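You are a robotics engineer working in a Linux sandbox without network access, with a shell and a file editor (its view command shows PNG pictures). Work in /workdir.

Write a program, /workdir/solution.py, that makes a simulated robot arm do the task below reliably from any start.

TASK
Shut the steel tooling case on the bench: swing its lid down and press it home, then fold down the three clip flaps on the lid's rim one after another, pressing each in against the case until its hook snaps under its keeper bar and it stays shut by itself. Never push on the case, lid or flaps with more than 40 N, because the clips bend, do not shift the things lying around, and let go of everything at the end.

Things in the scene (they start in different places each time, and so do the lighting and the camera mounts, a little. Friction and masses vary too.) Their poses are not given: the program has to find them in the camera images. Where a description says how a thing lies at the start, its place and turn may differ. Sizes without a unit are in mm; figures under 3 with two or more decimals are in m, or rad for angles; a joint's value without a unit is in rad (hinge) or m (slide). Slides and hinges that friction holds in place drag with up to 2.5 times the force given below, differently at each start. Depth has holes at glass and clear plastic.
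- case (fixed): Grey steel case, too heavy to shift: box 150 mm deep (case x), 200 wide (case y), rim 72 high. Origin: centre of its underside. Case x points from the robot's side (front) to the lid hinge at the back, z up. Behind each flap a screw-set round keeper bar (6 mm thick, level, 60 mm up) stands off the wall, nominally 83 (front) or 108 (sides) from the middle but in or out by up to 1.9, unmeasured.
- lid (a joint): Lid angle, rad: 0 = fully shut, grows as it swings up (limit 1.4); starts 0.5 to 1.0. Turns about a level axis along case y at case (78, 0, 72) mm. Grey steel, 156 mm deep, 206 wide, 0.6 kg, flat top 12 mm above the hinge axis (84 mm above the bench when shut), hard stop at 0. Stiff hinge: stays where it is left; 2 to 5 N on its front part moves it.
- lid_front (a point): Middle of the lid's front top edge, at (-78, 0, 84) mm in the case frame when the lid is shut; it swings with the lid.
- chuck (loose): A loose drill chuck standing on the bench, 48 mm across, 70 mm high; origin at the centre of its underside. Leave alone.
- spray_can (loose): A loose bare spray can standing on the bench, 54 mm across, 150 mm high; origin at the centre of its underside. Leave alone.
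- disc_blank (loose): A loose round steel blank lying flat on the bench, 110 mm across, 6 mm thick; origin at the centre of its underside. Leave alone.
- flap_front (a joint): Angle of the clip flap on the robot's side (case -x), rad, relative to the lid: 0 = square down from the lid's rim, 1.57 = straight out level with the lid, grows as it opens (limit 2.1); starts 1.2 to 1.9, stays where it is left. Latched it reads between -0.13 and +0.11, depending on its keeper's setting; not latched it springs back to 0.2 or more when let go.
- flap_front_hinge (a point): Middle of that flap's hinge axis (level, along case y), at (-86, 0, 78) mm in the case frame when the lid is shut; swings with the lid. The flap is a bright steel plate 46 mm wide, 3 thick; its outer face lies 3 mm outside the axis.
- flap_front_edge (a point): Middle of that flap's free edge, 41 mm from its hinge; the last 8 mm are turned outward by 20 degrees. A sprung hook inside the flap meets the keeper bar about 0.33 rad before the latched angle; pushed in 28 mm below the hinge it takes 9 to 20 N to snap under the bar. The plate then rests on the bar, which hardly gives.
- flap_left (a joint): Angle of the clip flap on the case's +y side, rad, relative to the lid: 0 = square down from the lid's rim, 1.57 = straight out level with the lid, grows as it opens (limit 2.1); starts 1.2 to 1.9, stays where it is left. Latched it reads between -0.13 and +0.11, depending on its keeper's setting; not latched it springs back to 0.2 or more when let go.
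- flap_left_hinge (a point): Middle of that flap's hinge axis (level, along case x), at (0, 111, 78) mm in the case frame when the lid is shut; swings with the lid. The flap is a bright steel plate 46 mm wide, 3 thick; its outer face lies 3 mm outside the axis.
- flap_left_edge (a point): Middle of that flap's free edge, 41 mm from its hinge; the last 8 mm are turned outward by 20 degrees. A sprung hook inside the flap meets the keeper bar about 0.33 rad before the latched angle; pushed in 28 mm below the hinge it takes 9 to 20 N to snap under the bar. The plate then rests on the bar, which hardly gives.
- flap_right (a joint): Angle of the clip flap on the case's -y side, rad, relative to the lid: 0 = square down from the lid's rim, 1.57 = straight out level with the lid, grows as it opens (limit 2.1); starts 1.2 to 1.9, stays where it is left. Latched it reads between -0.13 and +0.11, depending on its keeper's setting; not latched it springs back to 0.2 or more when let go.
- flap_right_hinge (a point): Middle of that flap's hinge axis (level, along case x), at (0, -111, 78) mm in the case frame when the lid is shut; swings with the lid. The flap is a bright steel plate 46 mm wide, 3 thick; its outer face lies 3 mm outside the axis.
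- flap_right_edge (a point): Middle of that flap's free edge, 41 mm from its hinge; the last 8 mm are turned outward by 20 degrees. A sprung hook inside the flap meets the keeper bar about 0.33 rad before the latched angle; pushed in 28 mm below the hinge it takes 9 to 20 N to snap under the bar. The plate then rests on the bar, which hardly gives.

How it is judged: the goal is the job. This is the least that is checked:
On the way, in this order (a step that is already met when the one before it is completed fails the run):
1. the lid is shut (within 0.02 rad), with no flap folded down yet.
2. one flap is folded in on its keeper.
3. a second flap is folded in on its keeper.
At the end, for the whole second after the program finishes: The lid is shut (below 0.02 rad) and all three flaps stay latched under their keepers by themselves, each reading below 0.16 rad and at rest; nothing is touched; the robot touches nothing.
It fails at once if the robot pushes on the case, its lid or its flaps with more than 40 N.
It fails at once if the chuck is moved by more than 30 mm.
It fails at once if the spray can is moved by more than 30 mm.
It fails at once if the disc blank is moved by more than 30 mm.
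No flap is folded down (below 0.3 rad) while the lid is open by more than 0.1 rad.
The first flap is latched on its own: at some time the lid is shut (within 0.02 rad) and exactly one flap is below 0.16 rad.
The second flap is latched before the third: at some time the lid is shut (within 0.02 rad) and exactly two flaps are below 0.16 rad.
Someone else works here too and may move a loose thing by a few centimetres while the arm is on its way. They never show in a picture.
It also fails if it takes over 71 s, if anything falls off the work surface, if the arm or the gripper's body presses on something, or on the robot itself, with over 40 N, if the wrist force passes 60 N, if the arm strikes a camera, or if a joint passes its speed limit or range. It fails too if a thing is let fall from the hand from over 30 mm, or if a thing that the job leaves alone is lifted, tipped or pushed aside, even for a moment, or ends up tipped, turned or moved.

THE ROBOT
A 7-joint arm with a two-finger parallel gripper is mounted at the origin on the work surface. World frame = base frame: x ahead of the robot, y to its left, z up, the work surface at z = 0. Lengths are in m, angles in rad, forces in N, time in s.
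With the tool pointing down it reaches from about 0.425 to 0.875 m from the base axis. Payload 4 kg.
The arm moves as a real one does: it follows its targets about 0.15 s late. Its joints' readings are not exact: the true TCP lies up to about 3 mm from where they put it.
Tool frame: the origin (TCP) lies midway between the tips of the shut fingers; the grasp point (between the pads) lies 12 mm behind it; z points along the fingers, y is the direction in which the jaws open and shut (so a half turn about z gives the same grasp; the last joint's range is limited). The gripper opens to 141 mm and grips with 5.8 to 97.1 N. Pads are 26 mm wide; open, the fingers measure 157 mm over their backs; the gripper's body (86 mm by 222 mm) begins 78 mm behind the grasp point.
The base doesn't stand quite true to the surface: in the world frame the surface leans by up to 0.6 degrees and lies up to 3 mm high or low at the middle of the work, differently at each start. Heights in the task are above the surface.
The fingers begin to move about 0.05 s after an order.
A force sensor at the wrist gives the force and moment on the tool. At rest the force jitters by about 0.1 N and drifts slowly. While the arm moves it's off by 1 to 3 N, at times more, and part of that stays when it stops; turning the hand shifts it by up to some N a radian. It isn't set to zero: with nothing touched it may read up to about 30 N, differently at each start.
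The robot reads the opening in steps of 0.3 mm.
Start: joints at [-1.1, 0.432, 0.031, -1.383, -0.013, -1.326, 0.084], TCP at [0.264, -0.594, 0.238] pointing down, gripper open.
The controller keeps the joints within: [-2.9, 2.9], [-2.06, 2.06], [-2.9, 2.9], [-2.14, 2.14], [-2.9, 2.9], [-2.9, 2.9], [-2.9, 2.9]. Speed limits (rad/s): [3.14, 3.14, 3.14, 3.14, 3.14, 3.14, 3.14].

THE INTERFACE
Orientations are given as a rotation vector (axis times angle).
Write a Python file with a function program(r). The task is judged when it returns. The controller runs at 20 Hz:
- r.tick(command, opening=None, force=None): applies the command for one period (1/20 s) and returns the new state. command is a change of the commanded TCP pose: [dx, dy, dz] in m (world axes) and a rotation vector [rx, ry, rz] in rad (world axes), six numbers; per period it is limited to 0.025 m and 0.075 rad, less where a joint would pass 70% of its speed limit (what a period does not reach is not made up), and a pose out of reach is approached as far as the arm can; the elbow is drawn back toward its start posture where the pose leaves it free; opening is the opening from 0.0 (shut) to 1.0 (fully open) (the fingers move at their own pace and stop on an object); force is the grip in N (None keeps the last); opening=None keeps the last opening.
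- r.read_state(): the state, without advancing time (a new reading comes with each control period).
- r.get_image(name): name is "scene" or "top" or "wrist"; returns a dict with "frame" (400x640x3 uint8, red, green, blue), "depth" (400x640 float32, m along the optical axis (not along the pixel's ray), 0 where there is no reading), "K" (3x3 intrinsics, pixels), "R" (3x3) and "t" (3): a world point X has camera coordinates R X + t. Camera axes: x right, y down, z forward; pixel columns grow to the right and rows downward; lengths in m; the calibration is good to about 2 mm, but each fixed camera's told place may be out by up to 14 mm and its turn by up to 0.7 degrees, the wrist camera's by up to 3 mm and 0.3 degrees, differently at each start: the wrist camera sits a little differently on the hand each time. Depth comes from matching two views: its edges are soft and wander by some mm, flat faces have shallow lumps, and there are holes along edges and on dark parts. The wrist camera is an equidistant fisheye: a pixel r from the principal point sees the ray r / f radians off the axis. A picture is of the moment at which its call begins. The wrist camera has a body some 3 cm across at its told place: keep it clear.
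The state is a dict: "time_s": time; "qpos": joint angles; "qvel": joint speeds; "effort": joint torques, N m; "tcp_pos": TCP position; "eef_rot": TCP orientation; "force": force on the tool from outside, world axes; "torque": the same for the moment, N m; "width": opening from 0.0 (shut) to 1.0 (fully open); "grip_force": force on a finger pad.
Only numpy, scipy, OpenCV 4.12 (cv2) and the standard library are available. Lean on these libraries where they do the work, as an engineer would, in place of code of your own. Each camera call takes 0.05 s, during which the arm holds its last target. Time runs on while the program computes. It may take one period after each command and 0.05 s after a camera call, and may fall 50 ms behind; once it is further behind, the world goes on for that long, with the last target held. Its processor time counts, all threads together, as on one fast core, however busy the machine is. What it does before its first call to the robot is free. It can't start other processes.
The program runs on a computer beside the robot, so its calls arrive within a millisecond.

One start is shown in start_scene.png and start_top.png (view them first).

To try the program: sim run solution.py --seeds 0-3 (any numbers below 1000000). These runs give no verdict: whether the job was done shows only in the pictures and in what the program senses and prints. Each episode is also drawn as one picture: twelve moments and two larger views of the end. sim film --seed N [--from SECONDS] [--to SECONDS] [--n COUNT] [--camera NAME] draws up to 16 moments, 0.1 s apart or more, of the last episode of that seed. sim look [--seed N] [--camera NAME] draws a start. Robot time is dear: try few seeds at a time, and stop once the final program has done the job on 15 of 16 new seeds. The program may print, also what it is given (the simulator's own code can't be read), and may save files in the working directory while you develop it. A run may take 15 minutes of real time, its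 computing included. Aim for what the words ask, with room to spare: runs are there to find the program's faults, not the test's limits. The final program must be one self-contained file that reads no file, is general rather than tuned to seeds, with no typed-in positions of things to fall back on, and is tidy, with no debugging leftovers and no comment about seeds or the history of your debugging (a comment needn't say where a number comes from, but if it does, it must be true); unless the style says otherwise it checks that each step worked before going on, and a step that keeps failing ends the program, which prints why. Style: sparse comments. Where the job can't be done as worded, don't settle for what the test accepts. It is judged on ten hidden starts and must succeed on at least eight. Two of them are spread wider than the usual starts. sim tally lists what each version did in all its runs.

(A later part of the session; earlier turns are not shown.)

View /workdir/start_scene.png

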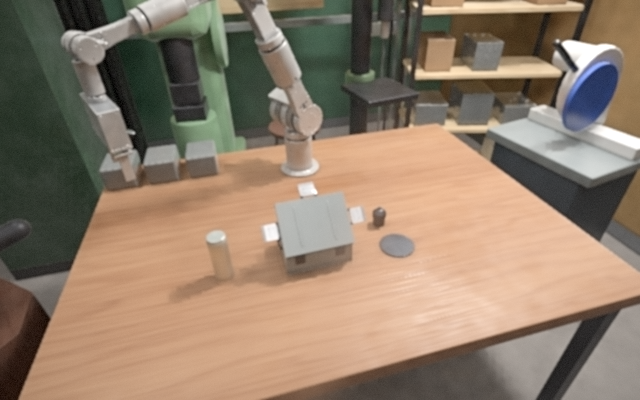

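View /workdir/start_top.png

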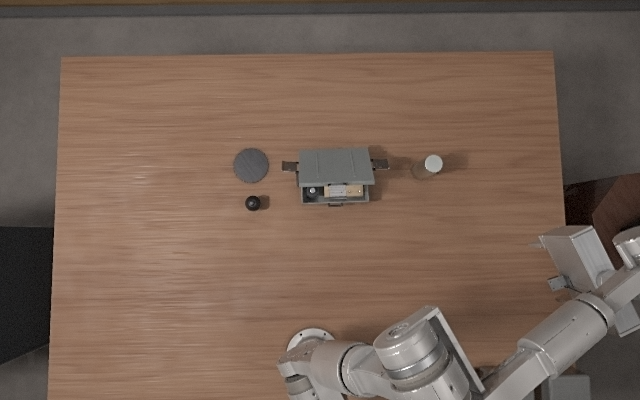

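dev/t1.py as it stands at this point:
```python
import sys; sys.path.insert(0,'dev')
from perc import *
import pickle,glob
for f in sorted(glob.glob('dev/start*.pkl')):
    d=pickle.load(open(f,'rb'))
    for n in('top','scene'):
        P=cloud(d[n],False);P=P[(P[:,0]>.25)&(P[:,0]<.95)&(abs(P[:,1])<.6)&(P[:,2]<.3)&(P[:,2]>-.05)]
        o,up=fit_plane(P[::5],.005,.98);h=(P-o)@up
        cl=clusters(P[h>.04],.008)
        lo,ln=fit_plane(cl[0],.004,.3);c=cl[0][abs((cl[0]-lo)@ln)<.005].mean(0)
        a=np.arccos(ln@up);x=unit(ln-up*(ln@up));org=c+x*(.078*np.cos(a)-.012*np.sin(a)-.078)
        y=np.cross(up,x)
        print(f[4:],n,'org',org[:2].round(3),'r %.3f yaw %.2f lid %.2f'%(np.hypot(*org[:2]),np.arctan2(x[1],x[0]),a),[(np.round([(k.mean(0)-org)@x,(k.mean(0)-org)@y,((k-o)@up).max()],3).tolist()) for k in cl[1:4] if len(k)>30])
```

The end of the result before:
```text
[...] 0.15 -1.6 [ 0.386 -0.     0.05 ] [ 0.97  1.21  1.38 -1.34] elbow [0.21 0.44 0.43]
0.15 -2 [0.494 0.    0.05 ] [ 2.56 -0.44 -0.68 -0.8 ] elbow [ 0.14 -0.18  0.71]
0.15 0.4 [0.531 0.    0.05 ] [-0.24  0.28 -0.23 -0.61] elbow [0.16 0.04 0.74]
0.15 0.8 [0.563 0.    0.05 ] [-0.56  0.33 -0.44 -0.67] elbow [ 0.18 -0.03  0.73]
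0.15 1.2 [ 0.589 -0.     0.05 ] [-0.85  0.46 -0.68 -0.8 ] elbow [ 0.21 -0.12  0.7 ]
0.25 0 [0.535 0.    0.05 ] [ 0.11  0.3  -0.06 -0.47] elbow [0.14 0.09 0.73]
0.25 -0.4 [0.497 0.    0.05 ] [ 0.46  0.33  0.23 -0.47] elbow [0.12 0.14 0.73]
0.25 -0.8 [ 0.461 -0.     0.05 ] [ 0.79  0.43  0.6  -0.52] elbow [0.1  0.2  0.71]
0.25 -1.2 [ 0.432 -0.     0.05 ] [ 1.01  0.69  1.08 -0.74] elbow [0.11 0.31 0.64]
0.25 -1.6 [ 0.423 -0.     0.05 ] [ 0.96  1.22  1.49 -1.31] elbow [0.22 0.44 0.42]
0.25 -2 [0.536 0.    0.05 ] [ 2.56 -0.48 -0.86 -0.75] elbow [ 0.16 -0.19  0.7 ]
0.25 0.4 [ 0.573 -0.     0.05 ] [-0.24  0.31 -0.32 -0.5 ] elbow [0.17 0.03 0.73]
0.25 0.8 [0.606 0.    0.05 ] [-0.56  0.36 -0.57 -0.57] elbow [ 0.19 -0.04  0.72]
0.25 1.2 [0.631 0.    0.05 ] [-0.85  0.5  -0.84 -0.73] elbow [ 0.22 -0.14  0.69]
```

```bash
cd /workdir; cat > solution.py <<'E'
"""Shut the tooling case's lid, then latch its three clip flaps one after another."""
import itertools

import numpy as np
from scipy import ndimage
from scipy.spatial.transform import Rotation

DT = 0.05
X, Y, Z = np.eye(3)
POINT_DOWN = np.diag([1.0, -1.0, -1.0])

# The case, in its own frame.
LID_HINGE = np.array([0.078, 0.0, 0.072])
LID_HALF = np.array([0.078, 0.103])
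LID_THICKNESS = 0.012
LID_TOP = 0.084
FLAPS = {  # hinge, outward direction
    "front": (np.array([-0.086, 0.0, 0.078]), -X),
    "left": (np.array([0.0, 0.111, 0.078]), Y),
    "right": (np.array([0.0, -0.111, 0.078]), -Y),
}
FLAP_FACE = 0.003

# The open hand, in the tool frame. Boxes are (centre, half size).
PAD_HALF_WIDTH = 0.013
PAD_Y, FINGER_BACK_Y = 0.0705, 0.0785
FINGER_BOXES = {side: ((0, side * 0.078, -0.045), (0.013, 0.008, 0.045)) for side in (1, -1)}
BODY_BOXES = [
    ((0, 0, -0.155), (0.043, 0.111, 0.067)),
    ((0, 0, -0.31), (0.06, 0.06, 0.1)),
    ((0.075, 0.008, -0.198), (0.03, 0.02, 0.02)),  # wrist camera
]

# The arm: shoulder height, then each joint's axis and the link that follows it.
SHOULDER = 0.2428 * Z
JOINT_AXES = np.array([Z, Y, Z, -Y, Z, -Y, Z])
LINKS = np.array([0.0725 * Y, 0.5132 * Z, -0.0677 * Y, 0.4439 * Z, -0.0527 * Y, 0.3618 * Z, 0 * Z])
EASY_JOINT_RANGE = np.array([2.6, 1.8, 2.6, 2.08, 2.0, 2.6, 2.6])

LID_PUSH_RADIUS = 0.13
LID_HAND_LEAN = 0.25
LID_PRESS_FORCE = 14.0
FLAP_PUSH_RADIUS = 0.030
FLAP_CLEAR_ANGLE = 0.7
FLAP_PRESS_FORCE = 26.0
BUMP_FORCE = 12.0
HOVER_HEIGHT = 0.175
TIME_LIMIT = 71.0


class Failure(Exception):
    pass


def unit(v):
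    return v / np.linalg.norm(v)


def turn(rotvec):
    return Rotation.from_rotvec(rotvec).as_matrix()


def rotvec_between(start, end):
    return Rotation.from_matrix(end @ start.T).as_rotvec()


class Frame:
    def __init__(self, origin, axes):
        self.origin, self.axes = origin, axes

    def local(self, points):
        return (points - self.origin) @ self.axes

    def world(self, points):
        return self.origin + points @ self.axes.T

    def pose(self, position, axes):
        return self.world(position), self.axes @ axes


# ---------------------------------------------------------------- motion

class Arm:
    def __init__(self, robot):
        self.robot = robot
        self.state = robot.read_state()
        self.bias = self.state["force"]
        self.opening = 1.0
        self.position, self.axes = self.measured()

    def measured(self):
        return self.state["tcp_pos"].copy(), turn(self.state["eef_rot"])

    def force(self):
        return self.state["force"] - self.bias

    def step(self, position, axes):
        command = np.r_[position - self.position, rotvec_between(self.axes, axes)]
        self.state = self.robot.tick(command, self.opening, 60.0)
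        self.position, self.axes = position, axes

    def hold(self, ticks):
        """Stand still; returns the mean force over the last few periods."""
        forces = []
        for _ in range(ticks):
            self.step(self.position, self.axes)
            forces.append(self.force())
        return np.mean(forces[-3:], axis=0)

    def settle(self):
        """Come to rest in free air, zero the force and take the measured pose as the commanded one."""
        self.bias = self.bias + self.hold(7)
        self.position, self.axes = self.measured()

    def follow(self, path, start, end, duration, limit=BUMP_FORCE):
        """Ease along path(s); stops early and returns that s if the force passes the limit."""
        ticks = max(2, int(np.ceil(duration / DT)))
        for t in np.arange(1, ticks + 1) / ticks:
            s = start + (end - start) * t * t * (3 - 2 * t)
            self.step(*path(s))
            if np.linalg.norm(self.force()) > limit:
                break
        return s

    def move(self, position, axes, speed=0.25, limit=BUMP_FORCE):
        p0, a0 = self.position, self.axes
        spin = rotvec_between(a0, axes)
        duration = max(np.linalg.norm(position - p0) / speed, np.linalg.norm(spin) / 0.9, 0.4)

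        def line(s):
            return p0 + s * (position - p0), turn(s * spin) @ a0

        reached = self.follow(line, 0.0, 1.0, duration, limit)
        if reached < 1.0:
            self.follow(line, reached, max(0.0, reached - 0.5 / duration), 0.5, np.inf)
            raise Failure("the hand bumped into something")

    def go(self, position, axes, speed=0.25):
        """Move through free air and make sure that the pose was reached."""
        for _ in range(3):
            self.move(position, axes, speed)
            self.settle()
            if (np.linalg.norm(position - self.position) < 0.005
                    and np.linalg.norm(rotvec_between(self.axes, axes)) < 0.03):
                return
        raise Failure("the arm cannot reach a pose it needs")

    def rise(self, height):
        self.move(self.position + max(0.0, height - self.position[2]) * Z, self.axes, 0.15, np.inf)


def joint_strain(position, axes):
    """How far (rad) the joints must leave their easy range for a pose, with the elbow kept upright."""
    heading = np.arctan2(position[1], position[0])
    twist = np.angle(np.exp(1j * (heading - np.arctan2(axes[1, 0], axes[0, 0]))))
    q = np.array([heading, 0.4, 0.0, -1.8, 0.0, -0.9, twist])
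    free = [0, 1, 3, 4, 5, 6]
    for _ in range(15):
        frames = np.array(list(itertools.accumulate(turn(JOINT_AXES * q[:, None]), np.matmul)))
        links = np.einsum("nij,nj->ni", frames, LINKS)
        levers = np.cumsum(links[::-1], axis=0)[::-1]
        spins = np.einsum("nij,nj->ni", frames, JOINT_AXES)
        error = np.r_[position - SHOULDER - levers[0], rotvec_between(frames[-1] * [-1, -1, 1], axes)]
        if np.linalg.norm(error) < 1e-3:
            return np.maximum(np.abs(q) - EASY_JOINT_RANGE, 0).sum()
        jacobian = np.hstack([np.cross(spins, levers), spins]).T[:, free]
        change = np.linalg.lstsq(jacobian, error, rcond=1e-3)[0]
        q[free] += change / max(1.0, np.abs(change).max() / 0.5)
    return np.inf


# ---------------------------------------------------------------- vision

def point_cloud(robot, camera):
    image = robot.get_image(camera)
    K, depth = image["K"], image["depth"]
    v, u = np.nonzero(depth > 0)
    x, y = (u - K[0, 2]) / K[0, 0], (v - K[1, 2]) / K[1, 1]
    if camera == "wrist":
        angle = np.hypot(x, y) + 1e-9
        stretch = np.tan(angle) / angle
        x, y = x * stretch, y * stretch
    points = np.column_stack([x, y, np.ones_like(x)]) * depth[v, u, None]
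    return (points - image["t"]) @ image["R"]


def wrist_cloud(arm, case):
    """What the wrist camera sees around the case, without the hand itself."""
    points = point_cloud(arm.robot, "wrist")
    in_tool = Frame(*arm.measured()).local(points)
    near = np.linalg.norm(points - case.origin, axis=1) < 0.42
    return points[near & (in_tool[:, 2] > 0.02)]


def fit_plane(points, tolerance, min_up):
    """The dominant upward-facing plane, as a point and a normal."""
    if len(points) < 200:
        raise Failure("too few depth readings")
    rng = np.random.default_rng(0)
    sample = points[rng.choice(len(points), 3000)]
    a, b, c = sample[rng.choice(len(sample), (3, 200))]
    normals = np.cross(b - a, c - a)
    normals /= np.linalg.norm(normals, axis=1, keepdims=True) + 1e-12
    votes = (np.abs(sample @ normals.T - np.sum(a * normals, 1)) < tolerance).sum(0)
    best = np.argmax(votes * (np.abs(normals[:, 2]) > min_up))
    origin, normal = a[best], normals[best]
    for _ in range(3):
        near = sample[np.abs((sample - origin) @ normal) < tolerance]
        origin = near.mean(0)
        normal = np.linalg.eigh(np.cov(near.T))[1][:, 0]
    return origin, normal * np.sign(normal[2])


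def largest_cluster(points, cell=0.008):
    if not len(points):
        raise Failure("nothing stands on the bench")
    index = ((points[:, :2] - points[:, :2].min(0)) / cell).astype(int)
    grid = np.zeros(index.max(0) + 1, bool)
    grid[tuple(index.T)] = True
    labels = ndimage.label(grid, np.ones((3, 3)))[0][tuple(index.T)]
    return points[labels == np.bincount(labels).argmax()]


def lid_middle(points, lid):
    """Middle of the lid's top from its four edges, leaving out the stretches that carry flaps."""
    flat = lid.local(points)
    flat = flat[np.abs(flat[:, 2]) < 0.004, :2]
    middle, size = np.median(flat, axis=0), np.zeros(2)
    for along, across in [(1, 0), (0, 1)] * 2:
        offset = np.abs(flat - middle)
        band = (offset[:, across] > 0.035) & (offset[:, across] < LID_HALF[across] - 0.01)
        band &= offset[:, along] < LID_HALF[along] + 0.03
        if band.sum() < 50:
            raise Failure("the lid's edges cannot be seen")
        low, high = np.percentile(flat[band, along], [1, 99])
        middle[along], size[along] = (low + high) / 2, high - low
    if np.abs(size - 2 * LID_HALF).max() > 0.025:
        raise Failure(f"what should be the lid measures {np.round(size * 1000)} mm")
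    return lid.world(np.r_[middle, 0.0])


def on_lid(angle, radius):
    """The point of the lid's top at this distance ahead of the hinge, in the case frame."""
    return LID_HINGE + turn(angle * Y) @ [-radius, 0.0, LID_THICKNESS]


def locate_case(points, forward=None):
    """The case frame and the lid's angle. An open lid's slope tells the heading; else it must be given."""
    bench, up = fit_plane(points, 0.004, 0.98)
    raised = largest_cluster(points[(points - bench) @ up > 0.065])
    top, normal = fit_plane(raised, 0.003, 0.3)
    heading = normal if forward is None else forward
    across = unit(np.cross(up, heading))
    axes = np.column_stack([np.cross(across, up), across, up])
    angle = np.arctan2(normal @ axes[:, 0], normal @ up)
    middle = lid_middle(raised, Frame(top, axes @ turn(angle * Y)))
    return Frame(middle - axes @ on_lid(angle, LID_HALF[0]), axes), angle


def find_case(robot):
    for camera in ("top", "scene", "top", "scene"):
        points = point_cloud(robot, camera)
        x, y, z = points.T
        in_reach = (x > 0.2) & (np.hypot(x, y) < 0.95) & (np.abs(z - 0.1) < 0.17)
        off_hand = np.linalg.norm(points - robot.read_state()["tcp_pos"], axis=1) > 0.13
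        try:
            return locate_case(points[in_reach & off_hand])
        except Failure as failure:
            reason = failure
    raise Failure(f"the case was not found: {reason}")


def survey(arm, case, viewpoint, forward=None):
    """Look down from above the case; returns its frame, the lid's angle and the points seen."""
    for lift in (0.0, 0.03, 0.06):
        arm.go(*case.pose(viewpoint + lift * Z, POINT_DOWN), speed=0.3)
        points = wrist_cloud(arm, case)
        try:
            return *locate_case(points, forward), points
        except Failure as failure:
            reason = failure
    raise Failure(f"the wrist camera cannot make out the case: {reason}")


def loose_things(points, cell=0.008):
    """Points (case frame) filling whatever stands beside the case, from its top down to the bench."""
    beside = (np.abs(points[:, :2]) > [0.1, 0.125]).any(1)
    for hinge, outward in FLAPS.values():
        offset = points - hinge
        beside &= ~((np.abs(offset @ np.cross(Z, outward)) < 0.04)
                    & (offset @ outward > 0) & (offset @ outward < 0.075) & (offset[:, 2] < 0.03))
    cells, counts = np.unique(np.round(points[beside & (points[:, 2] > 0.025)] / cell), axis=0, return_counts=True)
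    cells = cells[counts >= 4]
    columns = [np.column_stack([cells[:, :2], np.minimum(cells[:, 2], level)]) for level in range(3, 30, 2)]
    return np.unique(np.vstack(columns), axis=0) * cell


# ---------------------------------------------------------------- lid

def shut_lid(arm, case, angle):
    hand = turn(LID_HAND_LEAN * Y) @ POINT_DOWN

    def path(a):
        corner_drop = PAD_HALF_WIDTH * abs(np.sin(max(a, 0.0) - LID_HAND_LEAN))
        return case.pose(on_lid(a, LID_PUSH_RADIUS) + corner_drop * turn(a * Y) @ Z, hand)

    arm.opening = 0.0
    start = angle + 0.2
    arm.move(path(start)[0] + 0.03 * Z, path(start)[1])
    arm.go(*path(start))
    a = arm.follow(path, start, 0.07, 0.8 + 2.2 * start, limit=25.0)
    drag = min(np.linalg.norm(arm.hold(3)), 12.0)
    while (push := np.linalg.norm(arm.force())) < LID_PRESS_FORCE + drag / 2 and a > -0.12:
        a -= DT * (0.06 if push < drag + 3.0 else 0.025)
        arm.step(*path(a))
    arm.hold(3)
    arm.rise(0.12)
    arm.opening = 1.0


# ---------------------------------------------------------------- flaps

def flap_normal(name, angle):
    return np.cos(angle) * FLAPS[name][1] + np.sin(angle) * Z


def on_flap(name, angle, radius):
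    hinge, outward = FLAPS[name]
    return hinge + radius * (np.sin(angle) * outward - np.cos(angle) * Z) + FLAP_FACE * flap_normal(name, angle)


class Posture:
    """A way to hold the open hand (case frame) so that one fingertip pushes a flap.

    The hand leans away from the wall, to keep the finger off the flap's hinge, rolls along
    the wall, and twists about its own axis. Untwisted, the idle finger is over the lid.
    """

    def __init__(self, name, side, lean, roll, twist):
        self.name, self.side = name, side
        outward = FLAPS[name][1]
        square = np.column_stack([np.cross(side * outward, -Z), side * outward, -Z])
        self.axes = turn(lean * np.cross(Z, outward)) @ turn(roll * outward) @ turn(twist * Z) @ square
        corners = np.array([(x, side * y, 0.0) for x in (-PAD_HALF_WIDTH, PAD_HALF_WIDTH)
                            for y in (PAD_Y, FINGER_BACK_Y)]) @ self.axes.T
        gaps = corners @ flap_normal(name, 0.15)
        self.tip = corners[gaps < gaps.min() + 0.0005].mean(0)
        self.awkwardness = abs(roll) + 0.3 * abs(twist) + 0.2 * lean
        self.label = f"finger {side:+d}, lean {lean}, roll {roll}, twist {twist}"

    def tcp(self, angle):
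        """Follows the flap down to square; runs straight beyond either end of that arc."""
        arc = np.clip(angle, 0.0, np.pi / 2)
        run_on = (angle - arc) * FLAP_PUSH_RADIUS * flap_normal(self.name, arc)
        return on_flap(self.name, arc, FLAP_PUSH_RADIUS) + run_on - self.tip

    def clearance(self, points, boxes):
        """Least distance from the points to these boxes of the hand during the fold."""
        stations = np.array([self.tcp(angle) for angle in (1.5, 1.0, 0.5, -0.15)])
        in_tool = (points - stations[:, None]) @ self.axes
        return min(np.linalg.norm(np.maximum(np.abs(in_tool - centre) - half, 0), axis=2).min(initial=1.0)
                   for centre, half in boxes)


def case_points(name):
    """The lid's top, and all that the other flaps may sweep."""
    grid = np.meshgrid(np.linspace(-1, 1, 17) * LID_HALF[0], np.linspace(-1, 1, 21) * LID_HALF[1], LID_TOP)
    flaps = [on_flap(other, angle, radius) + offset * np.cross(Z, FLAPS[other][1])
             for other in FLAPS if other != name
             for angle in (0.0, 0.6, 1.2, 1.6, 2.0) for radius in (0.0, 0.02, 0.042)
             for offset in (-0.023, -0.008, 0.008, 0.023)]
    return np.vstack([np.column_stack([g.ravel() for g in grid]), flaps])


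def feasible_postures(name):
    """The postures that keep the idle finger and the hand's body off the case, simplest first."""
    points = case_points(name)
    postures = []
    for options in itertools.product((1, -1), (0.22, 0.3, 0.38), np.arange(-4, 5) * 0.15, np.arange(-5, 6) * 0.3):
        posture = Posture(name, *np.round(options, 2).tolist())
        idle_tip_rise = -posture.side * posture.axes[2, 1]
        if idle_tip_rise > 0 and posture.clearance(points, [FINGER_BOXES[-posture.side]] + BODY_BOXES) > 0.012:
            postures.append(posture)
    return sorted(postures, key=lambda posture: posture.awkwardness)


def choose_posture(postures, case, things):
    """The simplest posture that the arm reaches with ease and that stays well away from loose things."""
    best, best_cost = None, np.inf
    for posture in postures:
        if posture.awkwardness >= best_cost:
            break
        spin = np.linalg.norm(rotvec_between(POINT_DOWN, posture.axes))
        if spin > 2.2:
            continue
        room = posture.clearance(things, list(FINGER_BOXES.values()) + BODY_BOXES)
        cost = posture.awkwardness + 0.05 * spin + 60 * max(0.0, 0.03 - room)
        if room < 0.006 or cost >= best_cost:
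            continue
        strain = max(joint_strain(*case.pose(posture.tcp(angle), posture.axes)) for angle in (0.8, -0.15))
        if cost + 10 * strain < best_cost:
            best, best_cost = posture, cost + 10 * strain
            best.info = (round(room, 3), round(strain, 3))
    if best is None:
        raise Failure("there is no room to reach a flap without touching a loose thing")
    return best


def latch_flap(arm, case, posture):
    def path(angle):
        return case.pose(posture.tcp(angle), posture.axes)

    above = 2.5
    hover = posture.tcp(above)
    hover[2] = HOVER_HEIGHT - posture.tip[2]
    arm.go(*case.pose(hover, posture.axes))
    arm.move(*path(above), speed=0.1)
    angle = arm.follow(path, above, FLAP_CLEAR_ANGLE, 1.8)
    arm.hold(3)
    while np.linalg.norm(arm.force()) < FLAP_PRESS_FORCE and angle > -0.9:
        angle -= DT * 0.2
        arm.step(*path(angle))
    arm.hold(4)
    arm.follow(path, angle, FLAP_CLEAR_ANGLE, 2.5, np.inf)
    arm.rise(case.world(hover)[2])


# ---------------------------------------------------------------- the job

def shut_case(robot):
    postures = {name: feasible_postures(name) for name in FLAPS}
    arm = Arm(robot)
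    case, angle = find_case(robot)
    print("coarse", case.origin.round(4), case.axes[:, 0].round(3), angle)
    arm.rise(0.3)
    case, angle, _ = survey(arm, case, np.array([0.0, 0.0, 0.32]))
    print("fine", case.origin.round(4), case.axes[:, 0].round(3), angle)
    shut_lid(arm, case, angle)
    for name in FLAPS:
        case, angle, points = survey(arm, case, np.array([-0.07, 0.0, 0.22]), case.axes[:, 0])
        print("shut", case.origin.round(4), case.axes[:, 2].round(3), angle, arm.state["time_s"])
        posture = choose_posture(postures[name], case, loose_things(case.local(points)))
        print(name, posture.label, posture.info)
        latch_flap(arm, case, posture)
    survey(arm, case, np.array([-0.07, 0.0, 0.22]), case.axes[:, 0])


def program(r):
    try:
        shut_case(r)
    except Failure as failure:
        print("Stopped:", failure)
E
sed -i 's/finger {side:+d}/finger {side:+.0f}/' solution.py
cat > dev/wrap.py <<'E'
# builds dev/run.py = solution + logging
src=open('/workdir/solution.py').read()
src+='''
_program=program
class _R:
    def __init__(s,r): s.r=r; s.log=[]; s.ims=[]; s.marks=[]
    def tick(s,c,o=None,f=None):
        st=s.r.tick(c,o,f); s.log.append((np.array(c),st)); return st
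    def read_state(s): return s.r.read_state()
    def get_image(s,n):
        im=s.r.get_image(n); s.ims.append((n,im,s.r.read_state())); return im
def program(r):
    import pickle
    R=_R(r); g=globals()
    for fn in ("shut_lid","latch_flap"):
        def w(arm,case,*a,_f=g[fn],_n=fn,**k):
            i=len(R.log); p=arm.position.copy()
            try: return _f(arm,case,*a,**k)
            finally: R.marks.append((_n,i,len(R.log),case.origin,case.axes,getattr(a[0],'name',None),getattr(a[0],'tip',None)))
        g[fn]=w
    try: _program(R)
    finally:
        tag="%05d"%(abs(R.log[0][1]["force"].sum()*1e6)%1e5); print("tag",tag)
        pickle.dump((R.log,R.ims,R.marks),open("/workdir/dev/log_%s.pkl"%tag,"wb"))
'''
open('/workdir/dev/run.py','w').write(src)
E
cat > dev/t4.py <<'E'
import sys,time,pickle,glob; sys.path.insert(0,'.')
from solution import *
t=time.time();P={n:feasible_postures(n) for n in FLAPS};print(time.time()-t,[len(v) for v in P.values()])
class R:
    def __init__(s,d):s.d=d
    def get_image(s,n):return s.d[n]
    def read_state(s):return s.d['s']
for f in sorted(glob.glob('dev/start*.pkl')):
    t=time.time();c,a=find_case(R(pickle.load(open(f,'rb'))));print(f,c.origin.round(3),round(np.arctan2(c.axes[1,0],c.axes[0,0]),2),round(a,2),round(time.time()-t,2))
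def cyl(x,y,r,h):
    return np.array([(x+r*np.cos(a),y+r*np.sin(a),z) for a in np.arange(0,6.28,.3) for z in np.linspace(.02,h,8)])
for r,yaw,cx,cy in[(.62,0,0,-.235),(.55,0,-.05,-.235),(.49,0,0,-.235),(.45,0,0,-.235),(.49,-.8,0,-.235),(.49,.8,0,-.235),(.46,-.9,0,-.2),(.55,0,0,-.195),(.55,0,-.04,-.195),(.68,.9,0,-.195),(.68,-.9,0,-.195)]:
    c=Frame(np.array([r,0,0]),turn(yaw*Z));th=np.vstack([cyl(cx,cy,.027,.15),cyl(-.06,.21,.024,.07)]);print(r,yaw,cx,cy)
    for n in FLAPS:
        t=time.time();p=choose_posture(P[n],c,th);print('   ',n,p.label,np.array(p.info),round(time.time()-t,2))
E
python3 dev/t4.py
```

```text
0.5411012172698975 [238, 266, 266]
dev/start0.pkl [ 0.623 -0.063  0.012] -0.32 0.55 0.05
dev/start1.pkl [ 0.623 -0.014  0.007] -0.09 0.51 0.03
dev/start10.pkl [ 0.55  -0.138 -0.008] -0.7 0.64 0.03
dev/start11.pkl [0.531 0.072 0.003] 0.62 0.58 0.03
dev/start12.pkl [0.486 0.183 0.   ] -0.5 0.72 0.03
dev/start13.pkl [ 0.637 -0.018  0.011] -0.14 0.97 0.03
dev/start14.pkl [0.561 0.007 0.001] -0.7 0.62 0.03
dev/start2.pkl [ 0.609 -0.093  0.013] -0.46 0.84 0.03
dev/start3.pkl [ 0.6    0.214 -0.005] 0.13 0.57 0.03
dev/start4.pkl [ 0.538  0.018 -0.013] 0.01 0.93 0.03
dev/start5.pkl [ 0.583 -0.039  0.012] 0.32 0.56 0.03
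dev/start6.pkl [ 0.553  0.1   -0.004] -0.19 0.65 0.03
dev/start7.pkl [0.484 0.065 0.015] 0.16 0.8 0.03
dev/start8.pkl [ 0.53  -0.152  0.006] -0.29 0.97 0.02
dev/start9.pkl [ 0.539 -0.083 -0.004] -0.37 0.93 0.03
0.62 0 0 -0.235
    front finger +1, lean 0.38, roll -0.15, twist 0.0 [0.135 0.   ] 0.01
    left finger -1, lean 0.38, roll 0.0, twist 0.0 [0.045 0.   ] 0.0
    right finger +1, lean 0.22, roll -0.6, twist 0.9 [0.012 0.   ] 0.07
0.55 0 -0.05 -0.235
    front finger +1, lean 0.22, roll -0.45, twist 0.3 [0.073 0.   ] 0.08
    left finger -1, lean 0.38, roll 0.0, twist 0.0 [0.045 0.   ] 0.0
    right finger +1, lean 0.22, roll -0.15, twist -0.9 [0.03 0.  ] 0.02
0.49 0 0 -0.235
    front finger +1, lean 0.22, roll -0.6, twist 0.3 [0.057 0.045] 0.23
    left finger -1, lean 0.38, roll 0.0, twist 0.0 [0.045 0.   ] 0.0
    right finger +1, lean 0.22, roll -0.6, twist 0.9 [0.012 0.   ] 0.07
0.45 0 0 -0.235
    front finger +1, lean 0.22, roll -0.6, twist 0.3 [0.057 0.124] 0.23
    left finger -1, lean 0.38, roll 0.0, twist 0.0 [0.045 0.   ] 0.0
    right finger +1, lean 0.22, roll -0.6, twist 0.9 [0.012 0.   ] 0.07
0.49 -0.8 0 -0.235
    front finger -1, lean 0.38, roll 0.45, twist 0.0 [0.115 0.   ] 0.07
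    left finger -1, lean 0.38, roll 0.0, twist 0.0 [0.045 0.   ] 0.0
    right finger +1, lean 0.22, roll -0.6, twist 0.9 [0.012 0.   ] 0.07
0.49 0.8 0 -0.235
    front finger +1, lean 0.38, roll -0.15, twist 0.0 [0.135 0.01 ] 0.02
    left finger -1, lean 0.22, roll 0.15, twist 0.9 [0.051 0.   ] 0.04
    right finger +1, lean 0.22, roll -0.6, twist 0.9 [0.012 0.   ] 0.07
0.46 -0.9 0 -0.2
    front finger -1, lean 0.38, roll 0.45, twist 0.0 [0.115 0.   ] 0.07
    left finger -1, lean 0.38, roll 0.0, twist 0.0 [0.045 0.   ] 0.0
Traceback (most recent call last):
  File "/workdir/dev/t4.py", line 15, in <module>
    t=time.time();p=choose_posture(P[n],c,th);print('   ',n,p.label,np.array(p.info),round(time.time()-t,2))
                    ~~~~~~~~~~~~~~^^^^^^^^^^^
  File "/workdir/solution.py", line 405, in choose_posture
    raise Failure("there is no room to reach a flap without touching a loose thing")
solution.Failure: there is no room to reach a flap without touching a loose thing
```

```bash
cd /workdir; python3 - <<'E'
s=open('solution.py').read()
s=s.replace('''        """Follows the flap down to square; runs straight beyond either end of that arc."""
        arc = np.clip(angle, 0.0, np.pi / 2)
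        run_on = (angle - arc) * FLAP_PUSH_RADIUS * flap_normal(self.name, arc)
        return on_flap(self.name, arc, FLAP_PUSH_RADIUS) + run_on - self.tip
''','''        """The fingertip follows the flap round to square, and from there goes straight on."""
        arc = max(angle, 0.0)
        run_on = (angle - arc) * FLAP_PUSH_RADIUS * FLAPS[self.name][1]
        return on_flap(self.name, arc, FLAP_PUSH_RADIUS) + run_on - self.tip
''')
s=s.replace('''        stations = np.array([self.tcp(angle) for angle in (1.5, 1.0, 0.5, -0.15)])
''','''        stations = np.array([self.tcp(angle) for angle in (FLAP_CLEAR_ANGLE, 0.3, -0.15)])
''')
s=s.replace("(0.22, 0.3, 0.38), np.arange(-4, 5) * 0.15","(0.2, 0.28, 0.36), np.arange(-6, 7) * 0.15")
s=s.replace("for angle in (0.8, -0.15))","for angle in (FLAP_CLEAR_ANGLE, -0.15))")
s=s.replace('''    above = 2.5
    hover = posture.tcp(above)
''','''    angle = FLAP_CLEAR_ANGLE
    hover = posture.tcp(angle)
''')
s=s.replace('''    arm.move(*path(above), speed=0.1)
    angle = arm.follow(path, above, FLAP_CLEAR_ANGLE, 1.8)
''','''    arm.move(*path(angle), speed=0.06)
''')
open('solution.py','w').write(s)
s=open('dev/t4.py').read()
s=s.replace("for f in sorted(glob.glob('dev/start*.pkl'))","for f in []").replace("t=time.time();p=choose_posture(P[n],c,th);print","t=time.time()\n        try:p=choose_posture(P[n],c,th)\n        except Failure: print('   FAIL',n);continue\n        print")
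open('dev/t4.py','w').write(s)
E
python3 dev/t4.py
```

```text
0.5628838539123535 [246, 282, 282]
0.62 0 0 -0.235
    front finger +1, lean 0.36, roll -0.15, twist 0.0 [0.133 0.   ] 0.01
    left finger -1, lean 0.36, roll 0.0, twist 0.0 [0.047 0.   ] 0.0
    right finger +1, lean 0.28, roll -0.75, twist 0.6 [0.02 0.  ] 0.06
0.55 0 -0.05 -0.235
    front finger +1, lean 0.28, roll -0.45, twist 0.3 [0.074 0.   ] 0.06
    left finger -1, lean 0.36, roll 0.0, twist 0.0 [0.047 0.   ] 0.0
    right finger +1, lean 0.2, roll -0.15, twist -0.9 [0.035 0.   ] 0.01
0.49 0 0 -0.235
    front finger +1, lean 0.2, roll -0.6, twist 0.3 [0.055 0.03 ] 0.2
    left finger -1, lean 0.36, roll 0.0, twist 0.0 [0.047 0.   ] 0.0
    right finger +1, lean 0.28, roll -0.75, twist 0.6 [0.02 0.  ] 0.06
0.45 0 0 -0.235
    front finger +1, lean 0.2, roll -0.6, twist 0.3 [0.055 0.11 ] 0.22
    left finger -1, lean 0.36, roll 0.0, twist 0.0 [0.047 0.   ] 0.0
    right finger +1, lean 0.28, roll -0.75, twist 0.6 [0.02 0.  ] 0.06
0.49 -0.8 0 -0.235
    front finger -1, lean 0.36, roll 0.3, twist 0.0 [0.141 0.015] 0.05
    left finger -1, lean 0.36, roll 0.0, twist 0.0 [0.047 0.   ] 0.0
    right finger +1, lean 0.28, roll -0.75, twist 0.6 [0.02 0.  ] 0.06
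0.49 0.8 0 -0.235
    front finger +1, lean 0.36, roll -0.15, twist 0.0 [0.133 0.005] 0.01
    left finger -1, lean 0.2, roll 0.15, twist 0.9 [0.056 0.   ] 0.04
    right finger +1, lean 0.28, roll -0.75, twist 0.6 [0.02 0.  ] 0.06
0.46 -0.9 0 -0.2
    front finger -1, lean 0.36, roll 0.45, twist 0.0 [0.114 0.   ] 0.06
    left finger -1, lean 0.36, roll 0.0, twist 0.0 [0.047 0.   ] 0.0
   FAIL right
0.55 0 0 -0.195
    front finger +1, lean 0.28, roll -0.45, twist 0.3 [0.061 0.   ] 0.06
    left finger -1, lean 0.36, roll 0.0, twist 0.0 [0.047 0.   ] 0.0
   FAIL right
0.55 0 -0.04 -0.195
    front finger +1, lean 0.28, roll -0.45, twist 0.3 [0.047 0.   ] 0.05
    left finger -1, lean 0.36, roll 0.0, twist 0.0 [0.047 0.   ] 0.0
    right finger +1, lean 0.2, roll -0.6, twist 0.3 [0.019 0.   ] 0.06
0.68 0.9 0 -0.195
    front finger +1, lean 0.36, roll 0.0, twist 0.0 [0.127 0.   ] 0.0
    left finger -1, lean 0.36, roll 0.0, twist 0.0 [0.047 0.   ] 0.0
   FAIL right
0.68 -0.9 0 -0.195
    front finger -1, lean 0.36, roll 0.0, twist 0.0 [0.127 0.   ] 0.0
    left finger -1, lean 0.36, roll 0.0, twist 0.0 [0.047 0.   ] 0.0
   FAIL right
```

```bash
cd /workdir; python3 - <<'E'
s=open('solution.py').read()
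s=s.replace('''0.0005].mean(0)
''','''0.0005].mean(0)
        # Pushing off-centre, toward the side the hand rolls to, takes its body further that way.
        self.tip -= 0.014 * roll * np.cross(outward, Z)
''')
open('solution.py','w').write(s)
E
python3 dev/t4.py | grep -E "right|^0"; python3 dev/wrap.py; sim run dev/run.py --seeds 0
cat > dev/plot.py <<'E'
import sys,pickle,numpy as np,cv2
sys.path.insert(0,'.')
from solution import FLAPS,turn
rows=[]
for tag in sys.argv[1:]:
    log,ims,marks=pickle.load(open(f'dev/log_{tag}.pkl','rb'));row=[]
    for n,i,j,o,A,name,tip in marks[:5]:
        im=np.full((330,460,3),255,np.uint8)
        F=np.array([s['force'] for _,s in log[i:j]]);F=(F-F[0])@A;P=(np.array([s['tcp_pos'] for _,s in log[i:j]])-o)@A
        for f in range(-10,41,10):cv2.line(im,(0,260-6*f),(460,260-6*f),(200,200,200));cv2.putText(im,str(f),(0,260-6*f),0,.4,0)
        t=np.linspace(0,459,len(F))
        if name:
            out=FLAPS[name][1];cur=[F@out,F@np.cross([0,0,1],out),F[:,2],((P+tip-FLAPS[name][0])@out)*1000]
        else:cur=[F[:,0],F[:,1],F[:,2],(P[:,2]-.084)*1000]
        for c,col in zip(cur,[(0,0,255),(0,160,0),(255,0,0),(0,0,0)]):cv2.polylines(im,[np.c_[t,260-6*c].astype(np.int32)],False,col,1,cv2.LINE_AA)
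        cv2.putText(im,f"{tag} {name} {log[i][1]['time_s']:.1f}-{log[j-1][1]['time_s']:.1f}",(40,14),0,.5,0);row.append(im)
    rows.append(np.hstack((row+[np.zeros_like(im)]*4)[:4]))
cv2.imwrite('dev/a.png',np.vstack(rows))
E
```

```text
0.6222395896911621 [254, 386, 386]
0.62 0 0 -0.235
    right finger +1, lean 0.2, roll -0.75, twist 0.6 [0.031 0.   ] 0.06
0.55 0 -0.05 -0.235
    right finger +1, lean 0.2, roll -0.15, twist -0.9 [0.037 0.   ] 0.01
0.49 0 0 -0.235
    right finger +1, lean 0.2, roll -0.75, twist 0.6 [0.031 0.   ] 0.06
0.45 0 0 -0.235
    right finger +1, lean 0.2, roll -0.75, twist 0.6 [0.031 0.   ] 0.06
0.49 -0.8 0 -0.235
    right finger +1, lean 0.2, roll -0.75, twist 0.6 [0.031 0.   ] 0.06
0.49 0.8 0 -0.235
    right finger +1, lean 0.2, roll -0.75, twist 0.6 [0.031 0.   ] 0.06
0.46 -0.9 0 -0.2
    right finger +1, lean 0.36, roll -0.9, twist 0.0 [0.017 0.   ] 0.08
0.55 0 0 -0.195
    right finger +1, lean 0.36, roll -0.9, twist 0.0 [0.012 0.   ] 0.08
0.55 0 -0.04 -0.195
    right finger +1, lean 0.36, roll -0.6, twist 0.0 [0.025 0.   ] 0.05
0.68 0.9 0 -0.195
    right finger +1, lean 0.36, roll 0.9, twist 0.0 [0.012 0.   ] 0.08
0.68 -0.9 0 -0.195
    right finger +1, lean 0.36, roll -0.9, twist 0.0 [0.012 0.   ] 0.08
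seed 0: ran (5.7 s)
  peaks (forces smoothed over 0.04 s; joint_speed as a share of its limit): {'wrist_N': 2.63, 'joint_speed': 0.19}
  printed:
    coarse [ 0.6097 -0.093   0.0132] [ 0.895 -0.447 -0.006] 0.8387184849456425
    Stopped: the arm cannot reach a pose it needs
    tag 03262
seed 0 drawn, picture: /workdir/pics/film_18_0.png
1 run
```

```bash
cd /workdir; python3 - <<'E'
import pickle,numpy as np
log,ims,m=pickle.load(open('dev/log_03262.pkl','rb'))
c=np.cumsum([l[0] for l in log],0)
for k in range(0,len(log),3):print(round(log[k][1]['time_s'],2),(log[0][1]['tcp_pos']+c[k,:3]).round(4),log[k][1]['tcp_pos'].round(4),log[k][1]['eef_rot'].round(3),log[k][1]['qpos'].round(2))
E
```

```text
0.1 [ 0.2678 -0.5903  0.2352] [ 0.2678 -0.5903  0.2329] [-2.63   1.703  0.008] [-1.1   0.44  0.03 -1.39 -0.01 -1.32  0.09]
0.25 [ 0.2678 -0.5903  0.2608] [ 0.2671 -0.5897  0.2365] [-2.628  1.702  0.014] [-1.1   0.44  0.03 -1.38 -0.01 -1.34  0.09]
0.4 [ 0.2678 -0.5903  0.2914] [ 0.2647 -0.5925  0.264 ] [-2.63   1.709  0.009] [-1.1   0.42  0.04 -1.34 -0.01 -1.39  0.09]
0.55 [ 0.2684 -0.5895  0.3   ] [ 0.264  -0.5939  0.292 ] [-2.631  1.711  0.004] [-1.11  0.41  0.04 -1.29 -0.02 -1.44  0.09]
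0.7 [ 0.277  -0.5771  0.3008] [ 0.2638 -0.5923  0.302 ] [-2.632  1.711  0.003] [-1.11  0.41  0.04 -1.28 -0.02 -1.46  0.09]
0.85 [ 0.2944 -0.552   0.3025] [ 0.2673 -0.582   0.3071] [ 2.638 -1.7   -0.003] [-1.09  0.39  0.04 -1.29 -0.02 -1.46  0.09]
1.0 [ 0.3191 -0.5163  0.3048] [ 0.2928 -0.5532  0.3085] [-2.679e+00  1.637e+00 -2.000e-03] [-1.05  0.36  0.06 -1.33 -0.02 -1.45  0.11]
1.15 [ 0.3494 -0.4726  0.3078] [ 0.3206 -0.5156  0.3112] [-2.723e+00  1.563e+00 -2.000e-03] [-0.99  0.32  0.07 -1.38 -0.02 -1.44  0.12]
1.3 [ 0.3838 -0.423   0.3111] [ 0.3489 -0.4729  0.3144] [-2.767e+00  1.486e+00 -2.000e-03] [-0.93  0.27  0.09 -1.43 -0.02 -1.44  0.15]
1.45 [ 0.4206 -0.3699  0.3147] [ 0.3845 -0.4226  0.3179] [-2.817  1.387 -0.004] [-0.85  0.24  0.12 -1.47 -0.03 -1.43  0.19]
1.6 [ 0.4582 -0.3157  0.3183] [ 0.4223 -0.3687  0.3216] [-2.868  1.279 -0.006] [-0.76  0.21  0.16 -1.5  -0.03 -1.43  0.24]
1.75 [ 0.495  -0.2626  0.3218] [ 0.4612 -0.3125  0.3253] [-2.916  1.164 -0.009] [-0.67  0.19  0.2  -1.51 -0.04 -1.44  0.29]
1.9 [ 0.5293 -0.213   0.3252] [ 0.4947 -0.2584  0.3274] [-2.957  1.057 -0.004] [-0.59  0.19  0.24 -1.51 -0.04 -1.45  0.33]
2.05 [ 0.5597 -0.1692  0.3281] [ 0.5261 -0.2083  0.3325] [-2.992e+00  9.550e-01 -1.000e-03] [-0.51  0.2   0.27 -1.48 -0.05 -1.46  0.38]
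2.2 [ 0.5844 -0.1336  0.3305] [ 0.5557 -0.1649  0.3356] [-3.02   0.865 -0.004] [-0.44  0.23  0.3  -1.45 -0.07 -1.48  0.42]
2.35 [ 0.6018 -0.1084  0.3322] [ 0.5806 -0.1296  0.3379] [-3.039  0.79  -0.01 ] [-0.38  0.25  0.32 -1.41 -0.08 -1.49  0.44]
2.5 [ 0.6104 -0.0961  0.333 ] [ 0.5971 -0.1054  0.3395] [-3.051  0.74  -0.009] [-0.34  0.27  0.33 -1.38 -0.09 -1.5   0.46]
2.65 [ 0.611  -0.0952  0.3331] [ 0.6055 -0.0957  0.3394] [-3.056  0.718 -0.007] [-0.32  0.29  0.32 -1.36 -0.09 -1.5   0.46]
2.8 [ 0.611  -0.0952  0.3331] [ 0.6065 -0.0984  0.339 ] [ 3.055 -0.725  0.005] [-0.3   0.29  0.31 -1.35 -0.09 -1.51  0.46]
2.95 [ 0.6112 -0.095   0.3328] [ 0.6061 -0.1017  0.3388] [ 3.052 -0.733  0.004] [-0.29  0.3   0.29 -1.35 -0.09 -1.51  0.46]
3.1 [ 0.6132 -0.0925  0.3302] [ 0.6055 -0.1027  0.3382] [ 3.053e+00 -7.370e-01 -1.000e-03] [-0.29  0.3   0.27 -1.35 -0.08 -1.51  0.45]
3.25 [ 0.6153 -0.0901  0.3276] [ 0.6068 -0.1002  0.3355] [-3.052  0.732  0.011] [-0.28  0.31  0.26 -1.34 -0.07 -1.51  0.45]
3.4 [ 0.6155 -0.0898  0.3273] [ 0.6104 -0.0951  0.3332] [-3.05   0.719  0.01 ] [-0.26  0.31  0.25 -1.34 -0.07 -1.51  0.45]
3.55 [ 0.6155 -0.0898  0.3273] [ 0.6127 -0.0901  0.3329] [-3.051  0.706  0.006] [-0.25  0.32  0.24 -1.33 -0.07 -1.5   0.44]
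3.7 [ 0.6154 -0.0902  0.3273] [ 0.6131 -0.0892  0.333 ] [-3.051  0.704  0.005] [-0.24  0.32  0.24 -1.33 -0.06 -1.5   0.44]
3.85 [ 0.6142 -0.0938  0.3275] [ 0.6122 -0.093   0.333 ] [-3.05   0.713  0.005] [-0.24  0.32  0.22 -1.33 -0.06 -1.5   0.44]
4.0 [ 0.613  -0.0974  0.3276] [ 0.6105 -0.0973  0.3331] [-3.05   0.725  0.008] [-0.23  0.32  0.21 -1.33 -0.06 -1.51  0.44]
4.15 [ 0.6129 -0.0977  0.3276] [ 0.6092 -0.1011  0.3332] [-3.05   0.735  0.01 ] [-0.23  0.32  0.2  -1.33 -0.06 -1.51  0.43]
4.3 [ 0.6129 -0.0977  0.3276] [ 0.6088 -0.1019  0.3332] [-3.05   0.737  0.01 ] [-0.22  0.32  0.19 -1.32 -0.05 -1.51  0.43]
```

```bash
cd /workdir; python3 - <<'E'
s=open('solution.py').read()
s=s.replace('''        self.position, self.axes = self.measured()

    def measured''','''        self.position, self.axes, _ = kinematics(START_JOINTS)

    def measured''')
s=s.replace('''    def settle(self):
        """Come to rest in free air, zero the force and take the measured pose as the commanded one."""
        self.bias = self.bias + self.hold(7)
        self.position, self.axes = self.measured()

''','')
s=s.replace('''        """Move through free air and make sure that the pose was reached."""''','''        """Move through free air, make sure that the pose was reached, and zero the force."""''')
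s=s.replace('''            self.settle()
            if (np.linalg.norm(position - self.position) < 0.005
                    and np.linalg.norm(rotvec_between(self.axes, axes)) < 0.03):
                return
''','''            self.bias = self.bias + self.hold(7)
            if self.on_target():
                return
            self.hold(10)
            if self.on_target():
                return
            self.position, self.axes = self.measured()
''')
s=s.replace('''    def force(self):''','''    def on_target(self):
        position, axes = self.measured()
        return (np.linalg.norm(position - self.position) < 0.006
                and np.linalg.norm(rotvec_between(axes, self.axes)) < 0.03)

    def force(self):''')
a=s.index("def joint_strain");b=s.index("# ---------------------------------------------------------------- vision")
s=s[:a]+'''def kinematics(q):
    """TCP position, tool axes and Jacobian."""
    frames = np.array(list(itertools.accumulate(turn(JOINT_AXES * q[:, None]), np.matmul)))
    links = np.einsum("nij,nj->ni", frames, LINKS)
    levers = np.cumsum(links[::-1], axis=0)[::-1]
    spins = np.einsum("nij,nj->ni", frames, JOINT_AXES)
    return SHOULDER + levers[0], frames[-1] * [-1, -1, 1], np.hstack([np.cross(spins, levers), spins]).T


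def joint_strain(position, axes):
    """How far (rad) the joints must leave their easy range for a pose, with the elbow kept upright."""
    heading = np.arctan2(position[1], position[0])
    twist = np.angle(np.exp(1j * (heading - np.arctan2(axes[1, 0], axes[0, 0]))))
    q = np.array([heading, 0.4, 0.0, -1.8, 0.0, -0.9, twist])
    free = [0, 1, 3, 4, 5, 6]
    for _ in range(15):
        at, facing, jacobian = kinematics(q)
        error = np.r_[position - at, rotvec_between(facing, axes)]
        if np.linalg.norm(error) < 1e-3:
            return np.maximum(np.abs(q) - EASY_JOINT_RANGE, 0).sum()
        change = np.linalg.lstsq(jacobian[:, free], error, rcond=1e-3)[0]
        q[free] += change / max(1.0, np.abs(change).max() / 0.5)
    return np.inf


'''+s[b:]
s=s.replace("EASY_JOINT_RANGE = ","START_JOINTS = np.array([-1.1, 0.432, 0.031, -1.383, -0.013, -1.326, 0.084])\nEASY_JOINT_RANGE = ")
open('solution.py','w').write(s)
E
python3 -c "
from solution import *
print(kinematics(START_JOINTS)[0])"; python3 dev/wrap.py; sim run dev/run.py --seeds 0; python3 dev/plot.py 03262
```

```text
[ 0.26403086 -0.59412091  0.23891482]
seed 0: ran (56.28 s, 0.28 s of it while the program computed)
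  peaks (forces smoothed over 0.04 s; joint_speed as a share of its limit): {'wrist_N': 28.72, 'joint_speed': 0.56}
  printed:
    coarse [ 0.6097 -0.093   0.0132] [ 0.895 -0.447 -0.006] 0.8387184849456425
    fine [ 0.6007 -0.0923  0.0047] [ 0.895 -0.447 -0.008] 0.840968948283644
    shut [ 0.6038 -0.0933  0.0027] [ 0.005 -0.007  1.   ] -0.0024106681861112973 11.05
    front finger -1, lean 0.36, roll 0.3, twist 0.0 (np.float64(0.168), np.float64(0.0))
    shut [ 0.6031 -0.0929  0.0025] [ 0.005 -0.007  1.   ] -0.0001997124861466649 26.5
    left finger -1, lean 0.36, roll 0.0, twist 0.0 (np.float64(0.072), np.float64(0.0))
    shut [ 0.6033 -0.0931  0.0026] [ 0.005 -0.007  1.   ] -0.0009974446525143892 40.8083
    right finger +1, lean 0.36, roll 0.0, twist 0.0 (np.float64(0.042), np.float64(0.0))
    tag 05527
seed 0 drawn, picture: /workdir/pics/film_19_0.png
1 run
Traceback (most recent call last):
  File "/workdir/dev/plot.py", line 17, in <module>
    rows.append(np.hstack((row+[np.zeros_like(im)]*4)[:4]))
                                              ^^
NameError: name 'im' is not defined. Did you mean: 'ims'?
```

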